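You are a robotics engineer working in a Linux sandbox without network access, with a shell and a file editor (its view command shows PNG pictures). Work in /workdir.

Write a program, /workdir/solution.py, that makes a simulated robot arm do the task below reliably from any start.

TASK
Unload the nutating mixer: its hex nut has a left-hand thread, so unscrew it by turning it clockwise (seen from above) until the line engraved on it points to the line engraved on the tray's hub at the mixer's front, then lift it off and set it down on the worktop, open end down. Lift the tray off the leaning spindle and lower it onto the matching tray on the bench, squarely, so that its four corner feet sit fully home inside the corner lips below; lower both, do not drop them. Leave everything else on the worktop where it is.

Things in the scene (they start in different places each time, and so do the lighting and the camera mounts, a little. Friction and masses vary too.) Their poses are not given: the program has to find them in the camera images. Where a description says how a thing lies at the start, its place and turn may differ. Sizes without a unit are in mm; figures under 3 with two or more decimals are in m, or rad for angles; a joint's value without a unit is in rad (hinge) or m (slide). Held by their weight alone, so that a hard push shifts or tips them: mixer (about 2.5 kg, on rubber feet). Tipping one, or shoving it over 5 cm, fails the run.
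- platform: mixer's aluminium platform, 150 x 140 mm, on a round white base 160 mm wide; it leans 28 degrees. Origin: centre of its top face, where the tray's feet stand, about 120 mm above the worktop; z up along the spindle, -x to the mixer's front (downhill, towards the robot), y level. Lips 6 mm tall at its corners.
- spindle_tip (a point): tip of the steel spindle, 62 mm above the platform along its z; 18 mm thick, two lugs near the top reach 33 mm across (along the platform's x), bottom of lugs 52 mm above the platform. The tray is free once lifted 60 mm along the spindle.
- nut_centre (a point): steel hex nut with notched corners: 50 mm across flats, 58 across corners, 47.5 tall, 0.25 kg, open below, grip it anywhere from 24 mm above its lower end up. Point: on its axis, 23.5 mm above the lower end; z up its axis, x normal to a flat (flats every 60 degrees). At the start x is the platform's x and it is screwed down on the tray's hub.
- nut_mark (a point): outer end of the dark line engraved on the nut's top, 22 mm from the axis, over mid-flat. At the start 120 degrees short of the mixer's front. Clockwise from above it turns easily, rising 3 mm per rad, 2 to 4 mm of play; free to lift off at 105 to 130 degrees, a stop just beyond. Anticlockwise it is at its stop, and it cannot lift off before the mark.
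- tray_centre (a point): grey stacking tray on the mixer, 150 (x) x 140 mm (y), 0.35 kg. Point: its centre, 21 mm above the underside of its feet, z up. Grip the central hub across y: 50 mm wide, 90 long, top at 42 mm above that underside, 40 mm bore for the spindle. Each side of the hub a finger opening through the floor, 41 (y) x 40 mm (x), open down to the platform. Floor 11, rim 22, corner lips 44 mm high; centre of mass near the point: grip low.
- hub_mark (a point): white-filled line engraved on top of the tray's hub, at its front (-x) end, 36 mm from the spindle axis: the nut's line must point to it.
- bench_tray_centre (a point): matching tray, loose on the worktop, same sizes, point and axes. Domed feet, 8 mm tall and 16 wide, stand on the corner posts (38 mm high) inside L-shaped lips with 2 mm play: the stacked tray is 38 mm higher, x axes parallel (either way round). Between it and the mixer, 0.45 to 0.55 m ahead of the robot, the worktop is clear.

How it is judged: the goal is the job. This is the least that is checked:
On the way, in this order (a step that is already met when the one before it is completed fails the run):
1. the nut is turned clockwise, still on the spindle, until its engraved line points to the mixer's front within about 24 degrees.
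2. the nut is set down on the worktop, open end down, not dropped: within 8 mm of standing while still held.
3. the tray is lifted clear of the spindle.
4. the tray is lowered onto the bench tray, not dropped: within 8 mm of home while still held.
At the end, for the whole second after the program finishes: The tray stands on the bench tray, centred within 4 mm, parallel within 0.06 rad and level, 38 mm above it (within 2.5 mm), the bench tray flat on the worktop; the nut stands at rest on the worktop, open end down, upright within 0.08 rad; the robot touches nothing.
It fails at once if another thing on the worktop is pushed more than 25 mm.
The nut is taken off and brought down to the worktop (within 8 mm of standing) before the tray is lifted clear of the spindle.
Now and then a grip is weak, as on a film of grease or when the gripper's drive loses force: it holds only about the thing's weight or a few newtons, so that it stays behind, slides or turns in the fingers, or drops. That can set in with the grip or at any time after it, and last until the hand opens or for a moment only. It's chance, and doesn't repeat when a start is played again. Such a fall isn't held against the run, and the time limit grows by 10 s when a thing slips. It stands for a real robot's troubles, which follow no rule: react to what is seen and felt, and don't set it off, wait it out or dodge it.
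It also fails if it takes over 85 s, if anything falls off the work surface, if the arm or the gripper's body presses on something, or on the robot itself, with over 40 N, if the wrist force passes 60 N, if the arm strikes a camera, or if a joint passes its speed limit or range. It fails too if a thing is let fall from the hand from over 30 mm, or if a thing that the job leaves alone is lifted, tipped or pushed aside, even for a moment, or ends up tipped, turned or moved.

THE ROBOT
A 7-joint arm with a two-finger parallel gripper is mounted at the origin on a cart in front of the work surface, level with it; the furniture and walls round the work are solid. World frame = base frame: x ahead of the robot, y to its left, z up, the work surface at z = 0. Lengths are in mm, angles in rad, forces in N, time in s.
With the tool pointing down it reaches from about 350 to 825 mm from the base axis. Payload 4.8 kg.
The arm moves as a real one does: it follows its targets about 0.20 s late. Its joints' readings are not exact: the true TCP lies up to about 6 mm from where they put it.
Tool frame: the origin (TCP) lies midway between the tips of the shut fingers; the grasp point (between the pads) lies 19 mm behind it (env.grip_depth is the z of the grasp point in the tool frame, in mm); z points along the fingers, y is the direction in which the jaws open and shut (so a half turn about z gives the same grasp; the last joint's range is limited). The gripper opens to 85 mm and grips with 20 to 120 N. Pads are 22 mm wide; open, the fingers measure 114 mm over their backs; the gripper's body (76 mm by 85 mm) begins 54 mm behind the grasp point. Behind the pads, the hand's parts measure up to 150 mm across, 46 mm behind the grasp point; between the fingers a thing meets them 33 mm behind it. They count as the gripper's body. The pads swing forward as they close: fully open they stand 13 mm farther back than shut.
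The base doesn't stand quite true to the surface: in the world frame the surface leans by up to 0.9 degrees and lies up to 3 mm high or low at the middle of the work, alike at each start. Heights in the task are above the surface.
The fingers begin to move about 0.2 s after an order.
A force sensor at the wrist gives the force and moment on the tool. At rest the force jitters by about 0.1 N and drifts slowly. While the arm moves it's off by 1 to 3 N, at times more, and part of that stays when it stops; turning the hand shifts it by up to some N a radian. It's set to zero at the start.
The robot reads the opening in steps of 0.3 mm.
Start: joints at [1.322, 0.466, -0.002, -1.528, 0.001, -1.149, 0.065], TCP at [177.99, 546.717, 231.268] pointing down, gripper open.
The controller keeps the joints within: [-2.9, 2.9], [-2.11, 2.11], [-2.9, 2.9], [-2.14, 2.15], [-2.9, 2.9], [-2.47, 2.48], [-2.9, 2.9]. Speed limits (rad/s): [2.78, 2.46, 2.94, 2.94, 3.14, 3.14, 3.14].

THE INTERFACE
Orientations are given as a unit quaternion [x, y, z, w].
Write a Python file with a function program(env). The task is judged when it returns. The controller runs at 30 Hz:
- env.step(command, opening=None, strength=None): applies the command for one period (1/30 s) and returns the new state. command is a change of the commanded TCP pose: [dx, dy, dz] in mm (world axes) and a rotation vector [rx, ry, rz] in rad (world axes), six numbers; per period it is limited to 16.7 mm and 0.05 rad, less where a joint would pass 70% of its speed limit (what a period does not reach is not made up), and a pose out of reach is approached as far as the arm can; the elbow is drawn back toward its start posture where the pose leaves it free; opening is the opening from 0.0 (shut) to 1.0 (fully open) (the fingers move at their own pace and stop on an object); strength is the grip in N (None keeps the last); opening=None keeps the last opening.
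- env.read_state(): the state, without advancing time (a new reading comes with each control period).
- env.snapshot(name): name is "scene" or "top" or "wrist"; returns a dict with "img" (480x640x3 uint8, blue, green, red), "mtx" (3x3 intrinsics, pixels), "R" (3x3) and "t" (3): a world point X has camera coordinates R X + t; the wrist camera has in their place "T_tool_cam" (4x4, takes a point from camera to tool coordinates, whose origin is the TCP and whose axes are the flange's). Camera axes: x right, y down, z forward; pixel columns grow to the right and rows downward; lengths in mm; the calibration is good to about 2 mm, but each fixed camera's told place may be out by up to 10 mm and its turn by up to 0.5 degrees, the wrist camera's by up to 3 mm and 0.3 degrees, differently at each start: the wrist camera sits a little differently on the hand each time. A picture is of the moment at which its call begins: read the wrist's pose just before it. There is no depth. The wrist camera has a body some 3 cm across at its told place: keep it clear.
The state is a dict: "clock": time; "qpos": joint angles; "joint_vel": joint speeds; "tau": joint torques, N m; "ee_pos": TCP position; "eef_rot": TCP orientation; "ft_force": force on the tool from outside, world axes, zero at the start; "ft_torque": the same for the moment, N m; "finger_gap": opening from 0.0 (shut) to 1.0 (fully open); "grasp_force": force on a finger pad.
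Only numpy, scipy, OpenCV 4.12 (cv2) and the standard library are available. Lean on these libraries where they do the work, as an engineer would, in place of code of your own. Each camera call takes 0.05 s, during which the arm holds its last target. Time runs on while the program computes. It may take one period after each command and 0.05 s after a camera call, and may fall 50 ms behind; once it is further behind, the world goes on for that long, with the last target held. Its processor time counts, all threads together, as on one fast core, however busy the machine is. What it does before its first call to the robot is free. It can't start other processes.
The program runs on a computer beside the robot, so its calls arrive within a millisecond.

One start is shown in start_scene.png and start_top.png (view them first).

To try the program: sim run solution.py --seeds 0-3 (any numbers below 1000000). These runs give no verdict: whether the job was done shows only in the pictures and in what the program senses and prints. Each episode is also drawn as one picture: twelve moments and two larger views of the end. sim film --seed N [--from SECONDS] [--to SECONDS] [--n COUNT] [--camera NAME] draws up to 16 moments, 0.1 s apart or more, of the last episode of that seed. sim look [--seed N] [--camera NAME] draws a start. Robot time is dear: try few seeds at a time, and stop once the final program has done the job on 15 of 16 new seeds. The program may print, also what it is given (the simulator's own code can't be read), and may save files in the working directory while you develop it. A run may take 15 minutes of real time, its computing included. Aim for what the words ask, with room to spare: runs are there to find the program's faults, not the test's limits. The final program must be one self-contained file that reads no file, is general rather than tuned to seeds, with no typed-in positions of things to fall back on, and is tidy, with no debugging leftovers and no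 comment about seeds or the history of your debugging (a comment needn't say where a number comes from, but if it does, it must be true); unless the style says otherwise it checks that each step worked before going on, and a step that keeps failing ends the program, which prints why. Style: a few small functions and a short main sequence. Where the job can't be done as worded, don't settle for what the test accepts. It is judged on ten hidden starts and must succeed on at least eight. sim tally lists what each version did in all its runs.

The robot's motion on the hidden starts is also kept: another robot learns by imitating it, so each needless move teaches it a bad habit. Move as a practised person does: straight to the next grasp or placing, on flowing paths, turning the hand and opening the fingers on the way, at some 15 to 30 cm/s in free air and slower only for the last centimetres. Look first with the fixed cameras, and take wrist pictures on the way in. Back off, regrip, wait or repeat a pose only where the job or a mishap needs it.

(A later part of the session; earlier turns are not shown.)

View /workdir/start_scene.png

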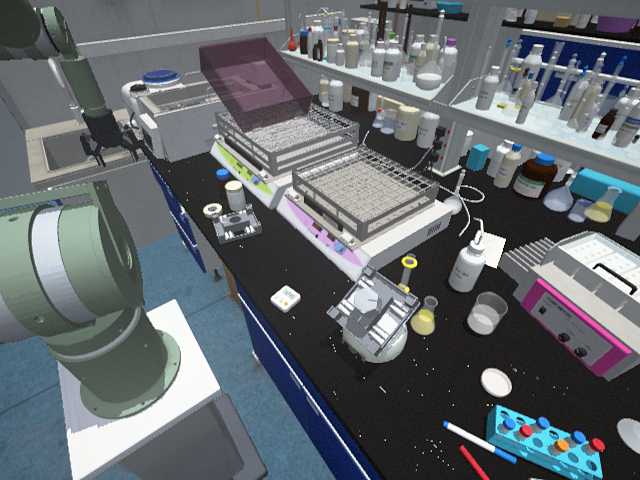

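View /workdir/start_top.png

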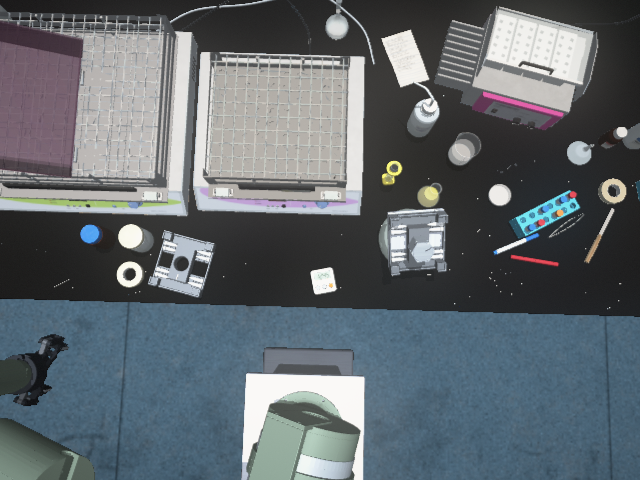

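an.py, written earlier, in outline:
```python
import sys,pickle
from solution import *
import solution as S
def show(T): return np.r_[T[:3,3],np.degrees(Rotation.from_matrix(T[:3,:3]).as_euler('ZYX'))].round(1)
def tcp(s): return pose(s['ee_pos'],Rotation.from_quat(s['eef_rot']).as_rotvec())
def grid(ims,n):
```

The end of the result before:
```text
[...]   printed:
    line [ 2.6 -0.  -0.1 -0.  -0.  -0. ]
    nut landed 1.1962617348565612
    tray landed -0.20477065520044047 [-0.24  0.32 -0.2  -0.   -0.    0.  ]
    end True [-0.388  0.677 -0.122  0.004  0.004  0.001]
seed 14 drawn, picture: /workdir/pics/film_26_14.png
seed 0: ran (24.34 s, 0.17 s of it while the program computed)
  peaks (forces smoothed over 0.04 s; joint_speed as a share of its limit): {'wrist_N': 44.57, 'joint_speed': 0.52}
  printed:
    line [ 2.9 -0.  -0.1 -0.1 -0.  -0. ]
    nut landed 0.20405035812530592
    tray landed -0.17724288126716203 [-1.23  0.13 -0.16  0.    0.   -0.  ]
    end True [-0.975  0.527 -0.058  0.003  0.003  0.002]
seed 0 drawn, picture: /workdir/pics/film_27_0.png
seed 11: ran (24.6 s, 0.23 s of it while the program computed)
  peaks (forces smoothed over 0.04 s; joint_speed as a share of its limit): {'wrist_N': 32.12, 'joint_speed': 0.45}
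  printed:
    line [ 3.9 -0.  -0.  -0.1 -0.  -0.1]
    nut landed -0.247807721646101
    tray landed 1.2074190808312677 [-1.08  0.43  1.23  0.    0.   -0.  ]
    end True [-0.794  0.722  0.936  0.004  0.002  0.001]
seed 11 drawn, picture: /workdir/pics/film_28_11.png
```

```bash
cd /workdir; python3 an.py 6 s 14.5 18.5 2; python3 an.py 9 fs 20.5 26 4; cat > pk.py <<'E'
from an import *
for s in sys.argv[1:]:
    st=load(s)['steps'];F=np.array([norm(x[0]['ft_force']) for x in st]);t=np.array([x[0]['clock'] for x in st])
    print(s,[(round(float(t[i]),1),st[i][0]['ft_force'].round().astype(int).tolist()) for i in range(len(F)) if F[i]>14 and F[i]==F[max(0,i-12):i+12].max()],'q4',min(x[0]['qpos'][3] for x in st).round(2),'q7',max(abs(x[0]['qpos'][6]) for x in st).round(2))
E
python3 pk.py 6 7 9 14 0 11
```

View /workdir/a.png

View /workdir/pics/film_25_9.png

```text
14.52 [376. 177. 201.] err [0.3 8.2 2.6] trim [-0.5 -1.1 -1.3] give [0. 0. 0.] F [-1.1  1.2  3.5] M [0.   0.11 0.02] gap 69.9 gf 0  [-0.08 -2.09 -0.82  0.74]
14.58 [377. 191. 201.] err [1.1 4.9 3.3] trim [-0.5 -1.2 -1.4] give [0. 0. 0.] F [0.3 0.7 2.9] M [0.01 0.12 0.01] gap 69.9 gf 0  [-0.09 -2.1  -0.79  0.81]
14.65 [378. 204. 201.] err [2.2 1.  4.4] trim [-0.5 -1.2 -1.4] give [0. 0. 0.] F [0.  0.2 3.1] M [0.01 0.12 0.03] gap 69.9 gf 0  [-0.1  -2.11 -0.76  0.87]
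14.72 [379. 215. 199.] err [ 2.4 -1.8  4.7] trim [-0.5 -1.2 -1.4] give [0. 0. 0.] F [0.2 1.2 3.1] M [0.04 0.15 0.02] gap 69.9 gf 0  [-0.12 -2.11 -0.73  0.92]
14.83 [382. 226. 190.] err [2.9 0.8 0.1] trim [-0.5 -1.2 -1.4] give [0. 0. 0.] F [-0.8 -0.5 -0.2] M [0.   0.18 0.02] gap 69.9 gf 0  [-0.14 -2.12 -0.69  0.96]
14.90 [384. 228. 183.] err [ 2.  -0.5  0.2] trim [-0.5 -1.2 -1.4] give [0. 0. 0.] F [-1.6  0.  -0. ] M [0.   0.18 0.02] gap 69.9 gf 0  [-0.15 -2.12 -0.67  0.97]
14.97 [387. 230. 177.] err [ 1.8 -0.3  1. ] trim [-0.5 -1.2 -1.4] give [0. 0. 0.] F [-1.3 -0.7 -0.5] M [0.   0.18 0.01] gap 69.9 gf 0  [-0.16 -2.12 -0.65  0.97]
15.03 [391. 229. 170.] err [ 1.9 -0.6  1.2] trim [-0.6 -1.2 -1.4] give [0. 0. 0.] F [-0.7 -1.4  0.5] M [-0.02  0.15  0.01] gap 69.9 gf 0  [-0.16 -2.12 -0.63  0.97]
15.10 [394. 229. 162.] err [ 1.6 -0.8  0.3] trim [-0.6 -1.2 -1.4] give [0. 0. 0.] F [-0.2  0.  -0.2] M [-0.01  0.15  0.01] gap 69.9 gf 0  [-0.17 -2.12 -0.61  0.97]
15.17 [396. 229. 153.] err [ 0.8 -1.  -1.2] trim [-0.6 -1.2 -1.4] give [0. 0. 0.] F [-0.5 -0.2 -0.5] M [-0.02  0.16  0.02] gap 69.9 gf 0  [-0.17 -2.12 -0.59  0.96]
15.23 [398. 228. 145.] err [-0.9 -1.5 -2.6] trim [-0.6 -1.2 -1.4] give [0. 0. 0.] F [-0.1 -0.4 -0.4] M [-0.01  0.16  0.02] gap 69.9 gf 0  [-0.17 -2.12 -0.57  0.95]
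15.30 [400. 226. 137.] err [-2.6 -2.6 -3.4] trim [-0.6 -1.2 -1.4] give [0. 0. 0.] F [-0.5 -1.1 -0.7] M [-0.02  0.14  0.03] gap 69.9 gf 0  [-0.18 -2.12 -0.55  0.95]
15.37 [402. 225. 131.] err [-3.9 -3.8 -4. ] trim [-0.5 -1.1 -1.3] give [0. 0. 0.] F [-0.2 -0.3 -0.5] M [-0.02  0.15  0.02] gap 69.9 gf 0  [-0.18 -2.12 -0.54  0.94]
15.43 [403. 224. 126.] err [-4.6 -4.8 -4.6] trim [-0.4 -1.  -1.2] give [0. 0. 0.] F [-0.4 -0.  -1.2] M [-0.    0.14  0.02] gap 69.9 gf 0  [-0.18 -2.12 -0.53  0.94]
15.50 [405. 224. 123.] err [-4.3 -4.7 -4.3] trim [-0.2 -0.8 -1. ] give [0. 0. 0.] F [-0.7 -1.2 -0.8] M [-0.03  0.17  0.01] gap 69.9 gf 0  [-0.18 -2.12 -0.52  0.93]
15.57 [408. 225. 122.] err [-3.  -3.3 -2.8] trim [-0.  -0.6 -0.8] give [0. 0. 0.] F [-1.1 -0.1 -0.8] M [-0.02  0.15  0.01] gap 69.9 gf 0  [-0.18 -2.12 -0.51  0.93]
15.63 [410. 226. 121.] err [-1.7 -1.8 -0.8] trim [ 0.1 -0.4 -0.7] give [0. 0. 0.] F [ 0.  -0.5 -0.6] M [-0.02  0.15  0.02] gap 69.9 gf 0  [-0.19 -2.11 -0.51  0.92]
15.70 [412. 227. 121.] err [-0.8 -0.9  0.6] trim [ 0.2 -0.3 -0.7] give [0. 0. 0.] F [-0.5  0.3 -0.4] M [0.01 0.13 0.01] gap 69.9 gf 0  [-0.19 -2.11 -0.5   0.92]
15.77 [414. 227. 120.] err [-0.1 -0.9  1. ] trim [ 0.2 -0.3 -0.7] give [0. 0. 0.] F [ 0.1 -0.9 -0.5] M [ 0.01  0.14 -0.  ] gap 69.9 gf 0 S [-0.19 -2.11 -0.5   0.92]
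15.83 [414. 226. 120.] err [ 0.6 -1.4  0.9] trim [ 0.2 -0.2 -0.8] give [0. 0. 0.] F [ 0.2 -1.2 -0.5] M [0.   0.13 0.03] gap 69.9 gf 0 S [-0.19 -2.11 -0.5   0.92]
15.90 [415. 226. 119.] err [ 1.2 -2.   0.6] trim [ 0.2 -0.1 -0.9] give [0. 0. 0.] F [ 0.3 -0.9 -0.9] M [-0.02  0.13  0.02] gap 69.9 gf 0 S [-0.2  -2.1  -0.5   0.91]
15.97 [415. 226. 119.] err [ 1.4 -2.   0.5] trim [ 0.1  0.1 -0.9] give [0. 0. 0.] F [ 0.1 -1.1 -0.3] M [-0.01  0.14  0.02] gap 66.6 gf 0 S [-0.2  -2.1  -0.5   0.91]
16.03 [415. 226. 119.] err [ 1.3 -1.5  0.4] trim [-0.1  0.3 -1. ] give [0. 0. 0.] F [ 0.1 -1.  -0.1] M [-0.01  0.15  0.01] gap 57.2 gf 0 S [-0.2  -2.1  -0.5   0.91]
16.10 [415. 227. 119.] err [ 1.1 -0.7  0.4] trim [-0.2  0.4 -1. ] give [0. 0. 0.] F [-2.2 -4.4 10.3] M [-0.72 -0.04 -0.15] gap 49.5 gf 34 S [-0.2  -2.1  -0.5   0.91]
16.17 [415. 227. 119.] err [ 1.  -0.3  0.4] trim [-0.2  0.4 -1. ] give [-0.  -0.1  0.2] F [-0.2 -4.7  7.9] M [-0.83 -0.16 -0.22] gap 49.5 gf 34 S [-0.21 -2.1  -0.5   0.91]
16.23 [415. 228. 119.] err [ 1.  -0.1  0.4] trim [-0.3  0.4 -1.1] give [-0.  -0.2  0.4] F [ 1.5 -4.6  6.7] M [-0.8  -0.35 -0.19] gap 49.5 gf 34 S [-0.21 -2.1  -0.5   0.9 ]
16.30 [415. 228. 119.] err [0.9 0.1 0.5] trim [-0.4  0.4 -1.1] give [ 0.  -0.3  0.6] F [ 2.9 -3.6  2.3] M [-0.54 -0.43 -0.13] gap 49.5 gf 33 S [-0.21 -2.1  -0.5   0.9 ]
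16.37 [415. 228. 119.] err [0.9 0.6 0.4] trim [-0.5  0.4 -1.1] give [ 0.1 -0.4  0.6] F [ 3.3 -2.6 -0.5] M [-0.25 -0.43 -0.05] gap 49.5 gf 33 S [-0.21 -2.1  -0.5   0.9 ]
16.43 [414. 229. 120.] err [0.8 1.3 0.1] trim [-0.6  0.3 -1.2] give [ 0.1 -0.5  0.6] F [ 3.6 -2.2 -0.8] M [-0.23 -0.38 -0.03] gap 49.5 gf 33 S [-0.21 -2.1  -0.5   0.9 ]
16.50 [414. 229. 120.] err [ 0.7  1.7 -0.8] trim [-0.6  0.2 -1.2] give [ 0.2 -0.5  0.6] F [ 5.5 -0.1  0.9] M [ 0.22 -0.88 -0.05] gap 49.5 gf 33 S [-0.22 -2.1  -0.5   0.9 ]
16.57 [412. 229. 121.] err [ 0.2  1.2 -1.9] trim [-0.7  0.1 -1.1] give [ 0.3 -0.5  0.6] F [ 4.3 -0.5  0.4] M [ 0.27 -0.45 -0.09] gap 49.5 gf 33 S [-0.22 -2.09 -0.51  0.9 ]
16.63 [411. 228. 122.] err [-0.7  0.5 -2.8] trim [-0.7  0.1 -1. ] give [ 0.4 -0.5  0.6] F [ 0.8 -1.6 -3.9] M [0.03 0.27 0.01] gap 49.5 gf 33 S [-0.22 -2.09 -0.51  0.9 ]
16.70 [409. 228. 124.] err [-1.4  0.  -3. ] trim [-0.6  0.  -0.8] give [ 0.4 -0.5  0.5] F [ 0.3 -1.4 -4.3] M [-0.01  0.32  0.03] gap 49.5 gf 33 S [-0.23 -2.09 -0.52  0.9 ]
16.77 [408. 228. 126.] err [-1.6 -0.1 -2.4] trim [-0.5  0.  -0.7] give [ 0.4 -0.6  0.5] F [ 0.3 -1.7 -4.7] M [-0.01  0.3   0.03] gap 49.5 gf 33 S [-0.23 -2.09 -0.53  0.9 ]
16.83 [407. 228. 129.] err [-1.6 -0.  -1.4] trim [-0.5  0.  -0.6] give [ 0.  -0.  -0.1] F [ 5.2 -1.5  0.4] M [-0.14 -0.52 -0.02] gap 49.2 gf 39 S [-0.23 -2.09 -0.53  0.9 ]
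16.90 [407. 229. 133.] err [-0.3  0.8 -0.2] trim [-0.4  0.  -0.5] give [ 0.1 -0.  -0.2] F [-0.3 -0.8 -2.8] M [-0.02  0.37  0.01] gap 49.2 gf 39 S [-0.23 -2.09 -0.54  0.9 ]
16.97 [408. 229. 134.] err [ 1.7  1.6 -0.8] trim [-0.4 -0.  -0.5] give [ 0.1 -0.  -0.2] F [ 0.2 -0.8 -3.2] M [0.01 0.26 0.02] gap 49.2 gf 39 S [-0.24 -2.09 -0.54  0.89]
17.03 [408. 229. 134.] err [-0.6  1.8  4.4] trim [-0.6 -0.2 -0.4] give [ 0.1 -0.  -0.2] F [-0.1 -1.3 -4.1] M [-0.01  0.3   0.01] gap 49.2 gf 39 S [-0.24 -2.09 -0.54  0.89]
17.10 [408. 229. 133.] err [-0.8  1.2  3.7] trim [-0.6 -0.4 -0.8] give [ 0.1 -0.1 -0.3] F [-0.2 -0.6 -3.1] M [0.02 0.3  0.01] gap 49.2 gf 39 S [-0.24 -2.09 -0.54  0.89]
17.17 [408. 228. 132.] err [-0.9  0.5  2.4] trim [-0.5 -0.4 -1.1] give [ 0.1 -0.1 -0.3] F [-0.4 -0.5 -3.7] M [0.01 0.32 0.  ] gap 49.2 gf 39 S [-0.24 -2.09 -0.53  0.89]
17.23 [409. 228. 130.] err [-0.7  0.3  1.2] trim [-0.4 -0.5 -1.2] give [ 0.1 -0.1 -0.4] F [-0.5 -0.7 -3.7] M [0.01 0.31 0.  ] gap 49.2 gf 39 S [-0.24 -2.09 -0.53  0.89]
17.30 [409. 228. 128.] err [-0.8 -0.   0.1] trim [-0.4 -0.5 -1.3] give [ 0.1 -0.1 -0.5] F [-0.8 -0.5 -3.7] M [ 0.01  0.32 -0.01] gap 49.2 gf 39 S [-0.24 -2.09 -0.53  0.89]
17.37 [409. 227. 126.] err [-0.8 -0.2 -0.8] trim [-0.3 -0.5 -1.3] give [ 0.  -0.1 -0.5] F [-0.5 -0.7 -3.7] M [0.01 0.31 0.01] gap 49.2 gf 39 S [-0.24 -2.09 -0.52  0.88]
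17.43 [410. 227. 124.] err [-0.9 -0.2 -1.3] trim [-0.3 -0.5 -1.2] give [ 0.  -0.1 -0.6] F [ 0.  -0.4 -4. ] M [0.01 0.32 0.01] gap 49.2 gf 39 S [-0.24 -2.09 -0.52  0.88]
17.50 [410. 227. 123.] err [-0.8 -0.2 -1.5] trim [-0.2 -0.4 -1.1] give [ 0.  -0.1 -0.6] F [ 0.6 -0.4 -3.9] M [0.01 0.32 0.02] gap 49.2 gf 39 S [-0.24 -2.09 -0.52  0.88]
17.57 [411. 228. 123.] err [-0.6  0.  -1.3] trim [-0.1 -0.4 -1. ] give [ 0.1 -0.1 -0.7] F [ 0.3 -0.7 -4.1] M [0.01 0.32 0.  ] gap 49.2 gf 39 S [-0.25 -2.09 -0.51  0.88]
17.63 [412. 228. 122.] err [-0.5  0.2 -0.9] trim [-0.1 -0.4 -0.9] give [0. 0. 0.] F [-0.3 -0.5 -4.2] M [0.05 0.3  0.  ] gap 49.2 gf 39  [-0.25 -2.09 -0.51  0.88]
17.70 [412. 227. 122.] err [-0.6 -0.2 -0.1] trim [-0.  -0.4 -0.8] give [0. 0. 0.] F [ 0.1 -0.6 -4.6] M [0.03 0.31 0.  ] gap 49.2 gf 39  [-0.25 -2.09 -0.51  0.88]
17.77 [412. 227. 122.] err [-0.6 -0.8  1.1] trim [ 0.  -0.4 -0.8] give [0. 0. 0.] F [ 0.1 -0.6 -3.6] M [-0.01  0.31 -0.01] gap 49.2 gf 39  [-0.25 -2.08 -0.51  0.87]
17.83 [413. 227. 122.] err [ 1.1 -1.1 -1.4] trim [ 0.  -0.3 -0.8] give [0. 0. 0.] F [ 0.  -1.  -0.2] M [-0.01  0.14  0.02] gap 57.5 gf 0  [-0.25 -2.08 -0.51  0.87]
17.90 [413. 227. 123.] err [ 1.2 -0.9 -1.1] trim [-0.1 -0.2 -0.7] give [0. 0. 0.] F [ 0.1 -1.3 -0. ] M [-0.01  0.15  0.01] gap 67.2 gf 0  [-0.25 -2.08 -0.51  0.87]
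17.97 [413. 227. 123.] err [ 1.  -0.4 -0.9] trim [-0.2 -0.2 -0.6] give [0. 0. 0.] F [-0.1 -1.  -0.2] M [-0.    0.15  0.01] gap 69.9 gf 0  [-0.25 -2.08 -0.51  0.87]
18.03 [412. 228. 123.] err [ 0.8  0.2 -0.7] trim [-0.3 -0.1 -0.5] give [0. 0. 0.] F [ 0.1 -0.5 -0.6] M [0.02 0.14 0.01] gap 69.9 gf 0  [-0.26 -2.08 -0.51  0.87]
18.10 [411. 228. 124.] err [-0.5 -0.2 -0.4] trim [-0.3 -0.2 -0.4] give [0. 0. 0.] F [ 0.6 -1.5 -0.8] M [-0.    0.13  0.02] gap 69.9 gf 0  [-0.26 -2.08 -0.52  0.87]
18.17 [408. 227. 127.] err [-1.9 -0.9 -0.2] trim [-0.3 -0.1 -0.4] give [0. 0. 0.] F [-0.1 -2.1 -0.6] M [-0.01  0.15  0.01] gap 69.9 gf 0  [-0.26 -2.08 -0.53  0.87]
18.23 [405. 227. 132.] err [-2.6 -0.9 -0. ] trim [-0.3 -0.1 -0.4] give [0. 0. 0.] F [ 0.1 -1.2 -1. ] M [-0.01  0.15  0.  ] gap 69.9 gf 0  [-0.27 -2.08 -0.54  0.88]
18.30 [401. 228. 140.] err [-2.5 -0.2  0.4] trim [-0.2 -0.1 -0.4] give [0. 0. 0.] F [ 0.4 -1.5 -0.1] M [-0.02  0.16  0.01] gap 69.9 gf 0  [-0.27 -2.08 -0.56  0.88]
18.37 [397. 230. 148.] err [-2.4  1.   1.4] trim [-0.2 -0.1 -0.4] give [0. 0. 0.] F [-0.9 -0.3 -0.4] M [0.   0.16 0.01] gap 69.9 gf 0  [-0.28 -2.08 -0.58  0.89]
18.43 [394. 231. 158.] err [-1.9  1.9  2.9] trim [-0.2 -0.1 -0.4] give [0. 0. 0.] F [ 0.3 -1.  -0.4] M [-0.01  0.15  0.02] gap 69.9 gf 0  [-0.28 -2.08 -0.6   0.9 ]
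18.50 [391. 232. 167.] err [-1.3  2.3  4.1] trim [-0.2 -0.1 -0.5] give [0. 0. 0.] F [-0.2 -0.6  1.2] M [-0.02  0.15  0.01] gap 69.9 gf 0  [-0.29 -2.08 -0.62  0.91]
11 21.41 TRAY 0.51 [490.1  12.8 123.   15.1  -4.1  -0.1] d [-0.2 -0.1 -0.2  0.2 -0.4  0. ]
11 21.41 TRAY 0.51 [490.1  12.8 123.   15.1  -4.1  -0.1] d [-0.2 -0.1 -0.2  0.2 -0.4  0. ]
11 21.41 TRAY 0.39 [525.1 111.6  -7.1  16.8   0.7   0.5] d [-4.1  1.2  0.7  0.3  0.8  0.2]
12 21.93 TRAY 0.6 [494.3  94.8  83.3  16.6  -0.8   0. ] d [ 0.1  0.  -0.4  0.2 -0.5  0. ]
12 21.93 TRAY 0.29 [526.3 109.8  -5.7  16.6   0.   -0.4] d [-2.8 -0.6  2.  -0.4 -0.1 -0.1]
13 22.01 TRAY 0.54 [497.   97.8  76.9  16.6  -0.4   0. ] d [ 0.  -0.   0.1 -0.   0.1  0. ]
13 22.01 TRAY 0.54 [497.   97.8  76.9  16.6  -0.4   0. ] d [ 0.  -0.   0.1 -0.   0.1  0. ]
13 22.01 TRAY 0.3 [526.1 109.9  -6.3  16.6   0.5  -0.9] d [-3.1 -0.6  1.4 -1.   0.3  0. ]
14 22.52 TRAY 0.45 [517.9 107.4  56.1  17.1  -0.5   0. ] d [ 0.6 -0.   0.   0.1 -0.3  0.3]
14 22.52 TRAY 0.45 [517.9 107.4  56.1  17.1  -0.5   0. ] d [ 0.6 -0.   0.   0.1 -0.3  0.3]
14 22.52 TRAY 0.24 [505.9 135.7  -1.1  17.3   0.   -0. ] d [-23.3  25.2   6.7  -0.    0.    0.6]
15 22.61 TRAY 0.44 [519.8 108.1  52.3  17.1  -0.3  -0. ] d [-0.1 -0.1  0.  -0.   0.1  0. ]
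15 22.61 TRAY 0.44 [519.8 108.1  52.3  17.1  -0.3  -0. ] d [-0.1 -0.1  0.  -0.   0.1  0. ]
15 22.61 TRAY 0.5 [515.9 106.9  -6.5  16.5  -0.1   0. ] d [-13.3  -3.6   1.3   0.   -0.   -0.1]
16 25.16 TRAY 0.39 [512.9 106.   33.3  16.2  -0.    0. ] d [-3.8 -1.1 -4.3 -0.1  0.3 -0.2]
20.51 [ 506. -206.  190.] err [-2.   0.9  0.4] trim [-0.9 -0.  -1.4] give [ 0.1  0.1 -0.2] F [ 1.5 -1.5 -4.8] M [-0.09  0.45  0.02] gap 49.5 gf 33  [-0.01 -1.89 -0.71 -0.85]
20.64 [ 505. -171.  190.] err [-0.9  0.8 -0.1] trim [-0.9 -0.  -1.4] give [ 0.1  0.1 -0.1] F [ 2.  -0.4 -4. ] M [-0.05  0.36  0.01] gap 49.5 gf 33  [-0.02 -1.9  -0.72 -0.72]
20.77 [ 504. -138.  186.] err [0.7 0.4 0. ] trim [-0.9 -0.  -1.4] give [ 0.1  0.1 -0.1] F [ 0.6 -0.7 -5.1] M [-0.07  0.28  0.01] gap 49.5 gf 33  [-0.03 -1.91 -0.73 -0.61]
20.91 [ 501. -105.  178.] err [-0.8  0.9  3. ] trim [-0.9 -0.  -1.4] give [ 0.1  0.1 -0.1] F [ 0.6  0.4 -3.8] M [-0.05  0.26  0.01] gap 49.5 gf 33  [-0.03 -1.93 -0.73 -0.51]
21.04 [498. -73. 166.] err [-1.5  0.7  3.7] trim [-0.9 -0.  -1.5] give [ 0.1  0.1 -0.1] F [ 0.  -1.6 -4.6] M [-0.05  0.23  0.02] gap 49.5 gf 33  [-0.03 -1.94 -0.72 -0.42]
21.18 [496. -41. 153.] err [-1.7  0.4  3.2] trim [-0.9 -0.1 -1.5] give [ 0.1  0.1 -0.1] F [-0.  -0.1 -5.8] M [-0.04  0.19  0.01] gap 49.5 gf 33  [-0.03 -1.95 -0.72 -0.34]
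21.31 [494. -10. 140.] err [-2.6 -0.7  2.5] trim [-0.9 -0.1 -1.5] give [ 0.1  0.1 -0.1] F [ 0.4 -1.3 -5.7] M [-0.01  0.14  0.02] gap 49.5 gf 33  [-0.03 -1.95 -0.72 -0.25]
21.49 [487.  31. 121.] err [-7.9  7.8 -4.8] trim [-0.8 -0.  -1.6] give [ 0.   0.  -0.1] F [-1.  -0.  -4.7] M [0.04 0.16 0.01] gap 49.5 gf 33  [-0.03 -1.95 -0.72 -0.15]
21.62 [486.  56. 110.] err [-6.7  0.6 -3. ] trim [-0.2 -0.5 -1.2] give [ 0.   0.  -0.1] F [-0.8  0.7 -5.6] M [0.   0.09 0.01] gap 49.5 gf 33  [-0.03 -1.93 -0.72 -0.09]
21.76 [487.  77. 102.] err [-4.2 -7.4  0.3] trim [-0.1 -0.4 -1.2] give [ 0.   0.  -0.1] F [-0.8  0.2 -4.7] M [0.05 0.09 0.03] gap 49.5 gf 33  [-0.02 -1.92 -0.73 -0.05]
21.89 [493.  92.  93.] err [-1.  -6.4  0.6] trim [ 0.1  0.1 -1.2] give [ 0.  0. -0.] F [ 1.2  1.  -3.7] M [0.09 0.02 0.01] gap 49.5 gf 33  [-0.02 -1.89 -0.73 -0.03]
22.12 [500. 100.  76.] err [ 1.3 -1.5 -7.3] trim [ 0.1  0.2 -1. ] give [ 0.  0. -0.] F [ 0.9  0.1 -5.2] M [ 0.01 -0.    0.  ] gap 49.5 gf 33  [-0.01 -1.86 -0.72 -0.02]
22.26 [505. 102.  72.] err [-0.3 -1.  -2.9] trim [ 0.   0.4 -0.3] give [ 0.  0. -0.] F [-0.6  0.3 -5.2] M [0.   0.05 0.01] gap 49.5 gf 33  [-0.01 -1.85 -0.72 -0.02]
22.39 [511. 105.  68.] err [1.  0.2 1.4] trim [ 0.   0.5 -0.2] give [ 0.  0. -0.] F [-0.   0.6 -4.4] M [0.01 0.   0.  ] gap 49.5 gf 33  [-0.01 -1.84 -0.72 -0.02]
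22.52 [517. 107.  63.] err [1.6 1.  1. ] trim [-0.1  0.4 -0.3] give [ 0.  0. -0.] F [ 0.8  0.1 -4.3] M [ 0.02 -0.    0.01] gap 49.5 gf 33  [-0.01 -1.82 -0.72 -0.02]
22.76 [522. 109.  55.] err [ 1.6  1.2 -3.1] trim [-0.3  0.3 -0.1] give [ 0.  0. -0.] F [-0.4 -0.7  0.2] M [ 0.01 -0.01  0.01] gap 49.5 gf 33 S [-0.01 -1.8  -0.72 -0.01]
22.89 [525. 110.  53.] err [0.1 0.7 0. ] trim [-0.5  0.1  0.3] give [ 0.  0. -0.] F [-0.6 -0.1  0. ] M [0.   0.   0.01] gap 49.5 gf 33 S [-0.01 -1.8  -0.72 -0.01]
23.02 [526. 111.  52.] err [-0.6  1.1  1.6] trim [-0.5 -0.   0.1] give [ 0.  0. -0.] F [-1.  -0.5 -0.1] M [-0.01  0.02  0.01] gap 49.5 gf 33 S [-0.01 -1.79 -0.72 -0.01]
23.16 [528. 112.  52.] err [3.8 3.1 2.1] trim [-0.6 -0.4 -0.2] give [ 0.  0. -0.] F [-0.5 -0.3 -0.3] M [ 0.06 -0.02  0.01] gap 49.5 gf 33 S [-0.01 -1.79 -0.71 -0.01]
23.29 [523. 110.  49.] err [3.7 1.8 0.6] trim [-1.2 -0.8 -0.5] give [ 0.  0. -0.] F [ 0.2  0.2 -0.4] M [ 0.01 -0.02 -0.  ] gap 49.5 gf 33 S [-0.02 -1.8  -0.7  -0.01]
23.43 [515. 107.  46.] err [-0.7 -0.3 -1.9] trim [-1.4 -0.9 -0.4] give [ 0.  0. -0.] F [-1.  -0.3 -0.4] M [-0.01  0.07  0.  ] gap 49.5 gf 33 S [-0.02 -1.82 -0.7  -0.01]
23.56 [514. 106.  46.] err [-0.9 -0.3 -0.9] trim [-1.2 -0.8 -0.1] give [ 0.  0. -0.] F [-0.3 -0.   0.3] M [0.01 0.01 0.01] gap 49.5 gf 33 S [-0.02 -1.82 -0.69 -0.02]
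23.69 [515. 107.  46.] err [-0.1 -0.1  0.7] trim [-1.1 -0.8 -0. ] give [ 0.  0. -0.] F [-0.3 -0.6 -0. ] M [0.02 0.01 0.01] gap 49.5 gf 33 S [-0.03 -1.82 -0.69 -0.02]
23.82 [515. 107.  46.] err [0.4 0.  2.2] trim [-1.1 -0.8 -0.3] give [ 0.  0. -0.] F [-0.6 -0.5 -0.3] M [-0.    0.01  0.02] gap 49.5 gf 33 S [-0.03 -1.82 -0.69 -0.02]
23.96 [516. 107.  45.] err [1.  0.2 3.5] trim [-1.2 -0.8 -0.8] give [ 0.  0. -0.] F [-0.4 -0.4  0.3] M [ 0.01 -0.01  0.02] gap 49.5 gf 33 S [-0.03 -1.82 -0.68 -0.02]
24.09 [515. 107.  43.] err [ 0.3 -0.1  2.4] trim [-1.4 -0.8 -1.4] give [0. 0. 0.] F [ 1.9  0.2 10.5] M [ 0.17  0.21 -0.04] gap 49.5 gf 35  [-0.03 -1.82 -0.68 -0.02]
24.23 [514. 106.  41.] err [-1.2 -0.6  0.8] trim [-1.3 -0.8 -1.7] give [0. 0. 0.] F [ 2.2  0.4 10.2] M [ 0.32  0.24 -0.07] gap 49.5 gf 35  [-0.03 -1.82 -0.68 -0.02]
24.36 [513. 106.  40.] err [-1.9 -0.6 -1.3] trim [-1.  -0.6 -1.6] give [0. 0. 0.] F [-0.1 -0.5  4.1] M [-0.01 -0.01  0.02] gap 67.2 gf 0  [-0.03 -1.82 -0.68 -0.02]
24.49 [513. 106.  40.] err [-2.  -0.6 -1.3] trim [-0.6 -0.5 -1.4] give [0. 0. 0.] F [-0.2 -0.2  4.3] M [ 0.01 -0.01  0.01] gap 69.9 gf 0  [-0.03 -1.82 -0.68 -0.03]
24.62 [509. 105.  41.] err [-6.4 -1.9 -3.5] trim [-0.2 -0.4 -1.1] give [0. 0. 0.] F [-1.3 -0.   2.7] M [-0.    0.01  0.01] gap 69.9 gf 0  [-0.04 -1.82 -0.7  -0.03]
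24.76 [509. 105.  55.] err [-5.8 -1.8 -3.9] trim [ 0.3 -0.2 -0.8] give [0. 0. 0.] F [-0.5 -0.3  3.9] M [-0.   -0.01  0.01] gap 69.9 gf 0  [-0.04 -1.81 -0.72 -0.03]
24.89 [514. 106.  77.] err [-0.3 -0.1  1.3] trim [ 0.4 -0.2 -0.7] give [0. 0. 0.] F [0.5 0.3 3.5] M [-0.   -0.03  0.01] gap 69.9 gf 0  [-0.04 -1.8  -0.76 -0.03]
25.02 [517. 107.  97.] err [2.2 0.9 4.4] trim [ 0.4 -0.2 -0.8] give [0. 0. 0.] F [-0.8  0.2  4.3] M [-0.   -0.02  0.  ] gap 69.9 gf 0  [-0.04 -1.79 -0.8  -0.03]
25.16 [517. 108. 109.] err [2.6 1.1 2.2] trim [ 0.2 -0.3 -1. ] give [0. 0. 0.] F [0.1 0.9 4.8] M [-0.01 -0.   -0.  ] gap 69.9 gf 0  [-0.05 -1.78 -0.82 -0.03]
6 [(4.2, [16, 4, 46]), (12.4, [-3, 1, 33]), (16.8, [5, 0, -21])] q4 -2.12 q7 0.97
7 [(6.6, [-1, 5, 25]), (9.8, [-11, -9, 6]), (14.2, [-1, -3, 23]), (18.1, [-14, 0, 16])] q4 -2.02 q7 1.53
9 [(7.3, [8, 1, -18]), (10.1, [-26, -8, 31])] q4 -1.95 q7 1.82
14 [(6.3, [2, -9, 13]), (6.8, [8, 2, -14]), (9.8, [-21, -6, 29]), (18.3, [-7, 4, 12]), (24.5, [0, 3, 16])] q4 -2.01 q7 1.69
0 [(3.7, [7, -4, 38]), (12.3, [-10, 5, 48]), (22.1, [-5, 3, 17])] q4 -2.1 q7 1.5
11 [(4.8, [0, -12, 9]), (12.9, [-1, 4, 34]), (22.3, [2, 0, 16])] q4 -2.12 q7 1.14
```

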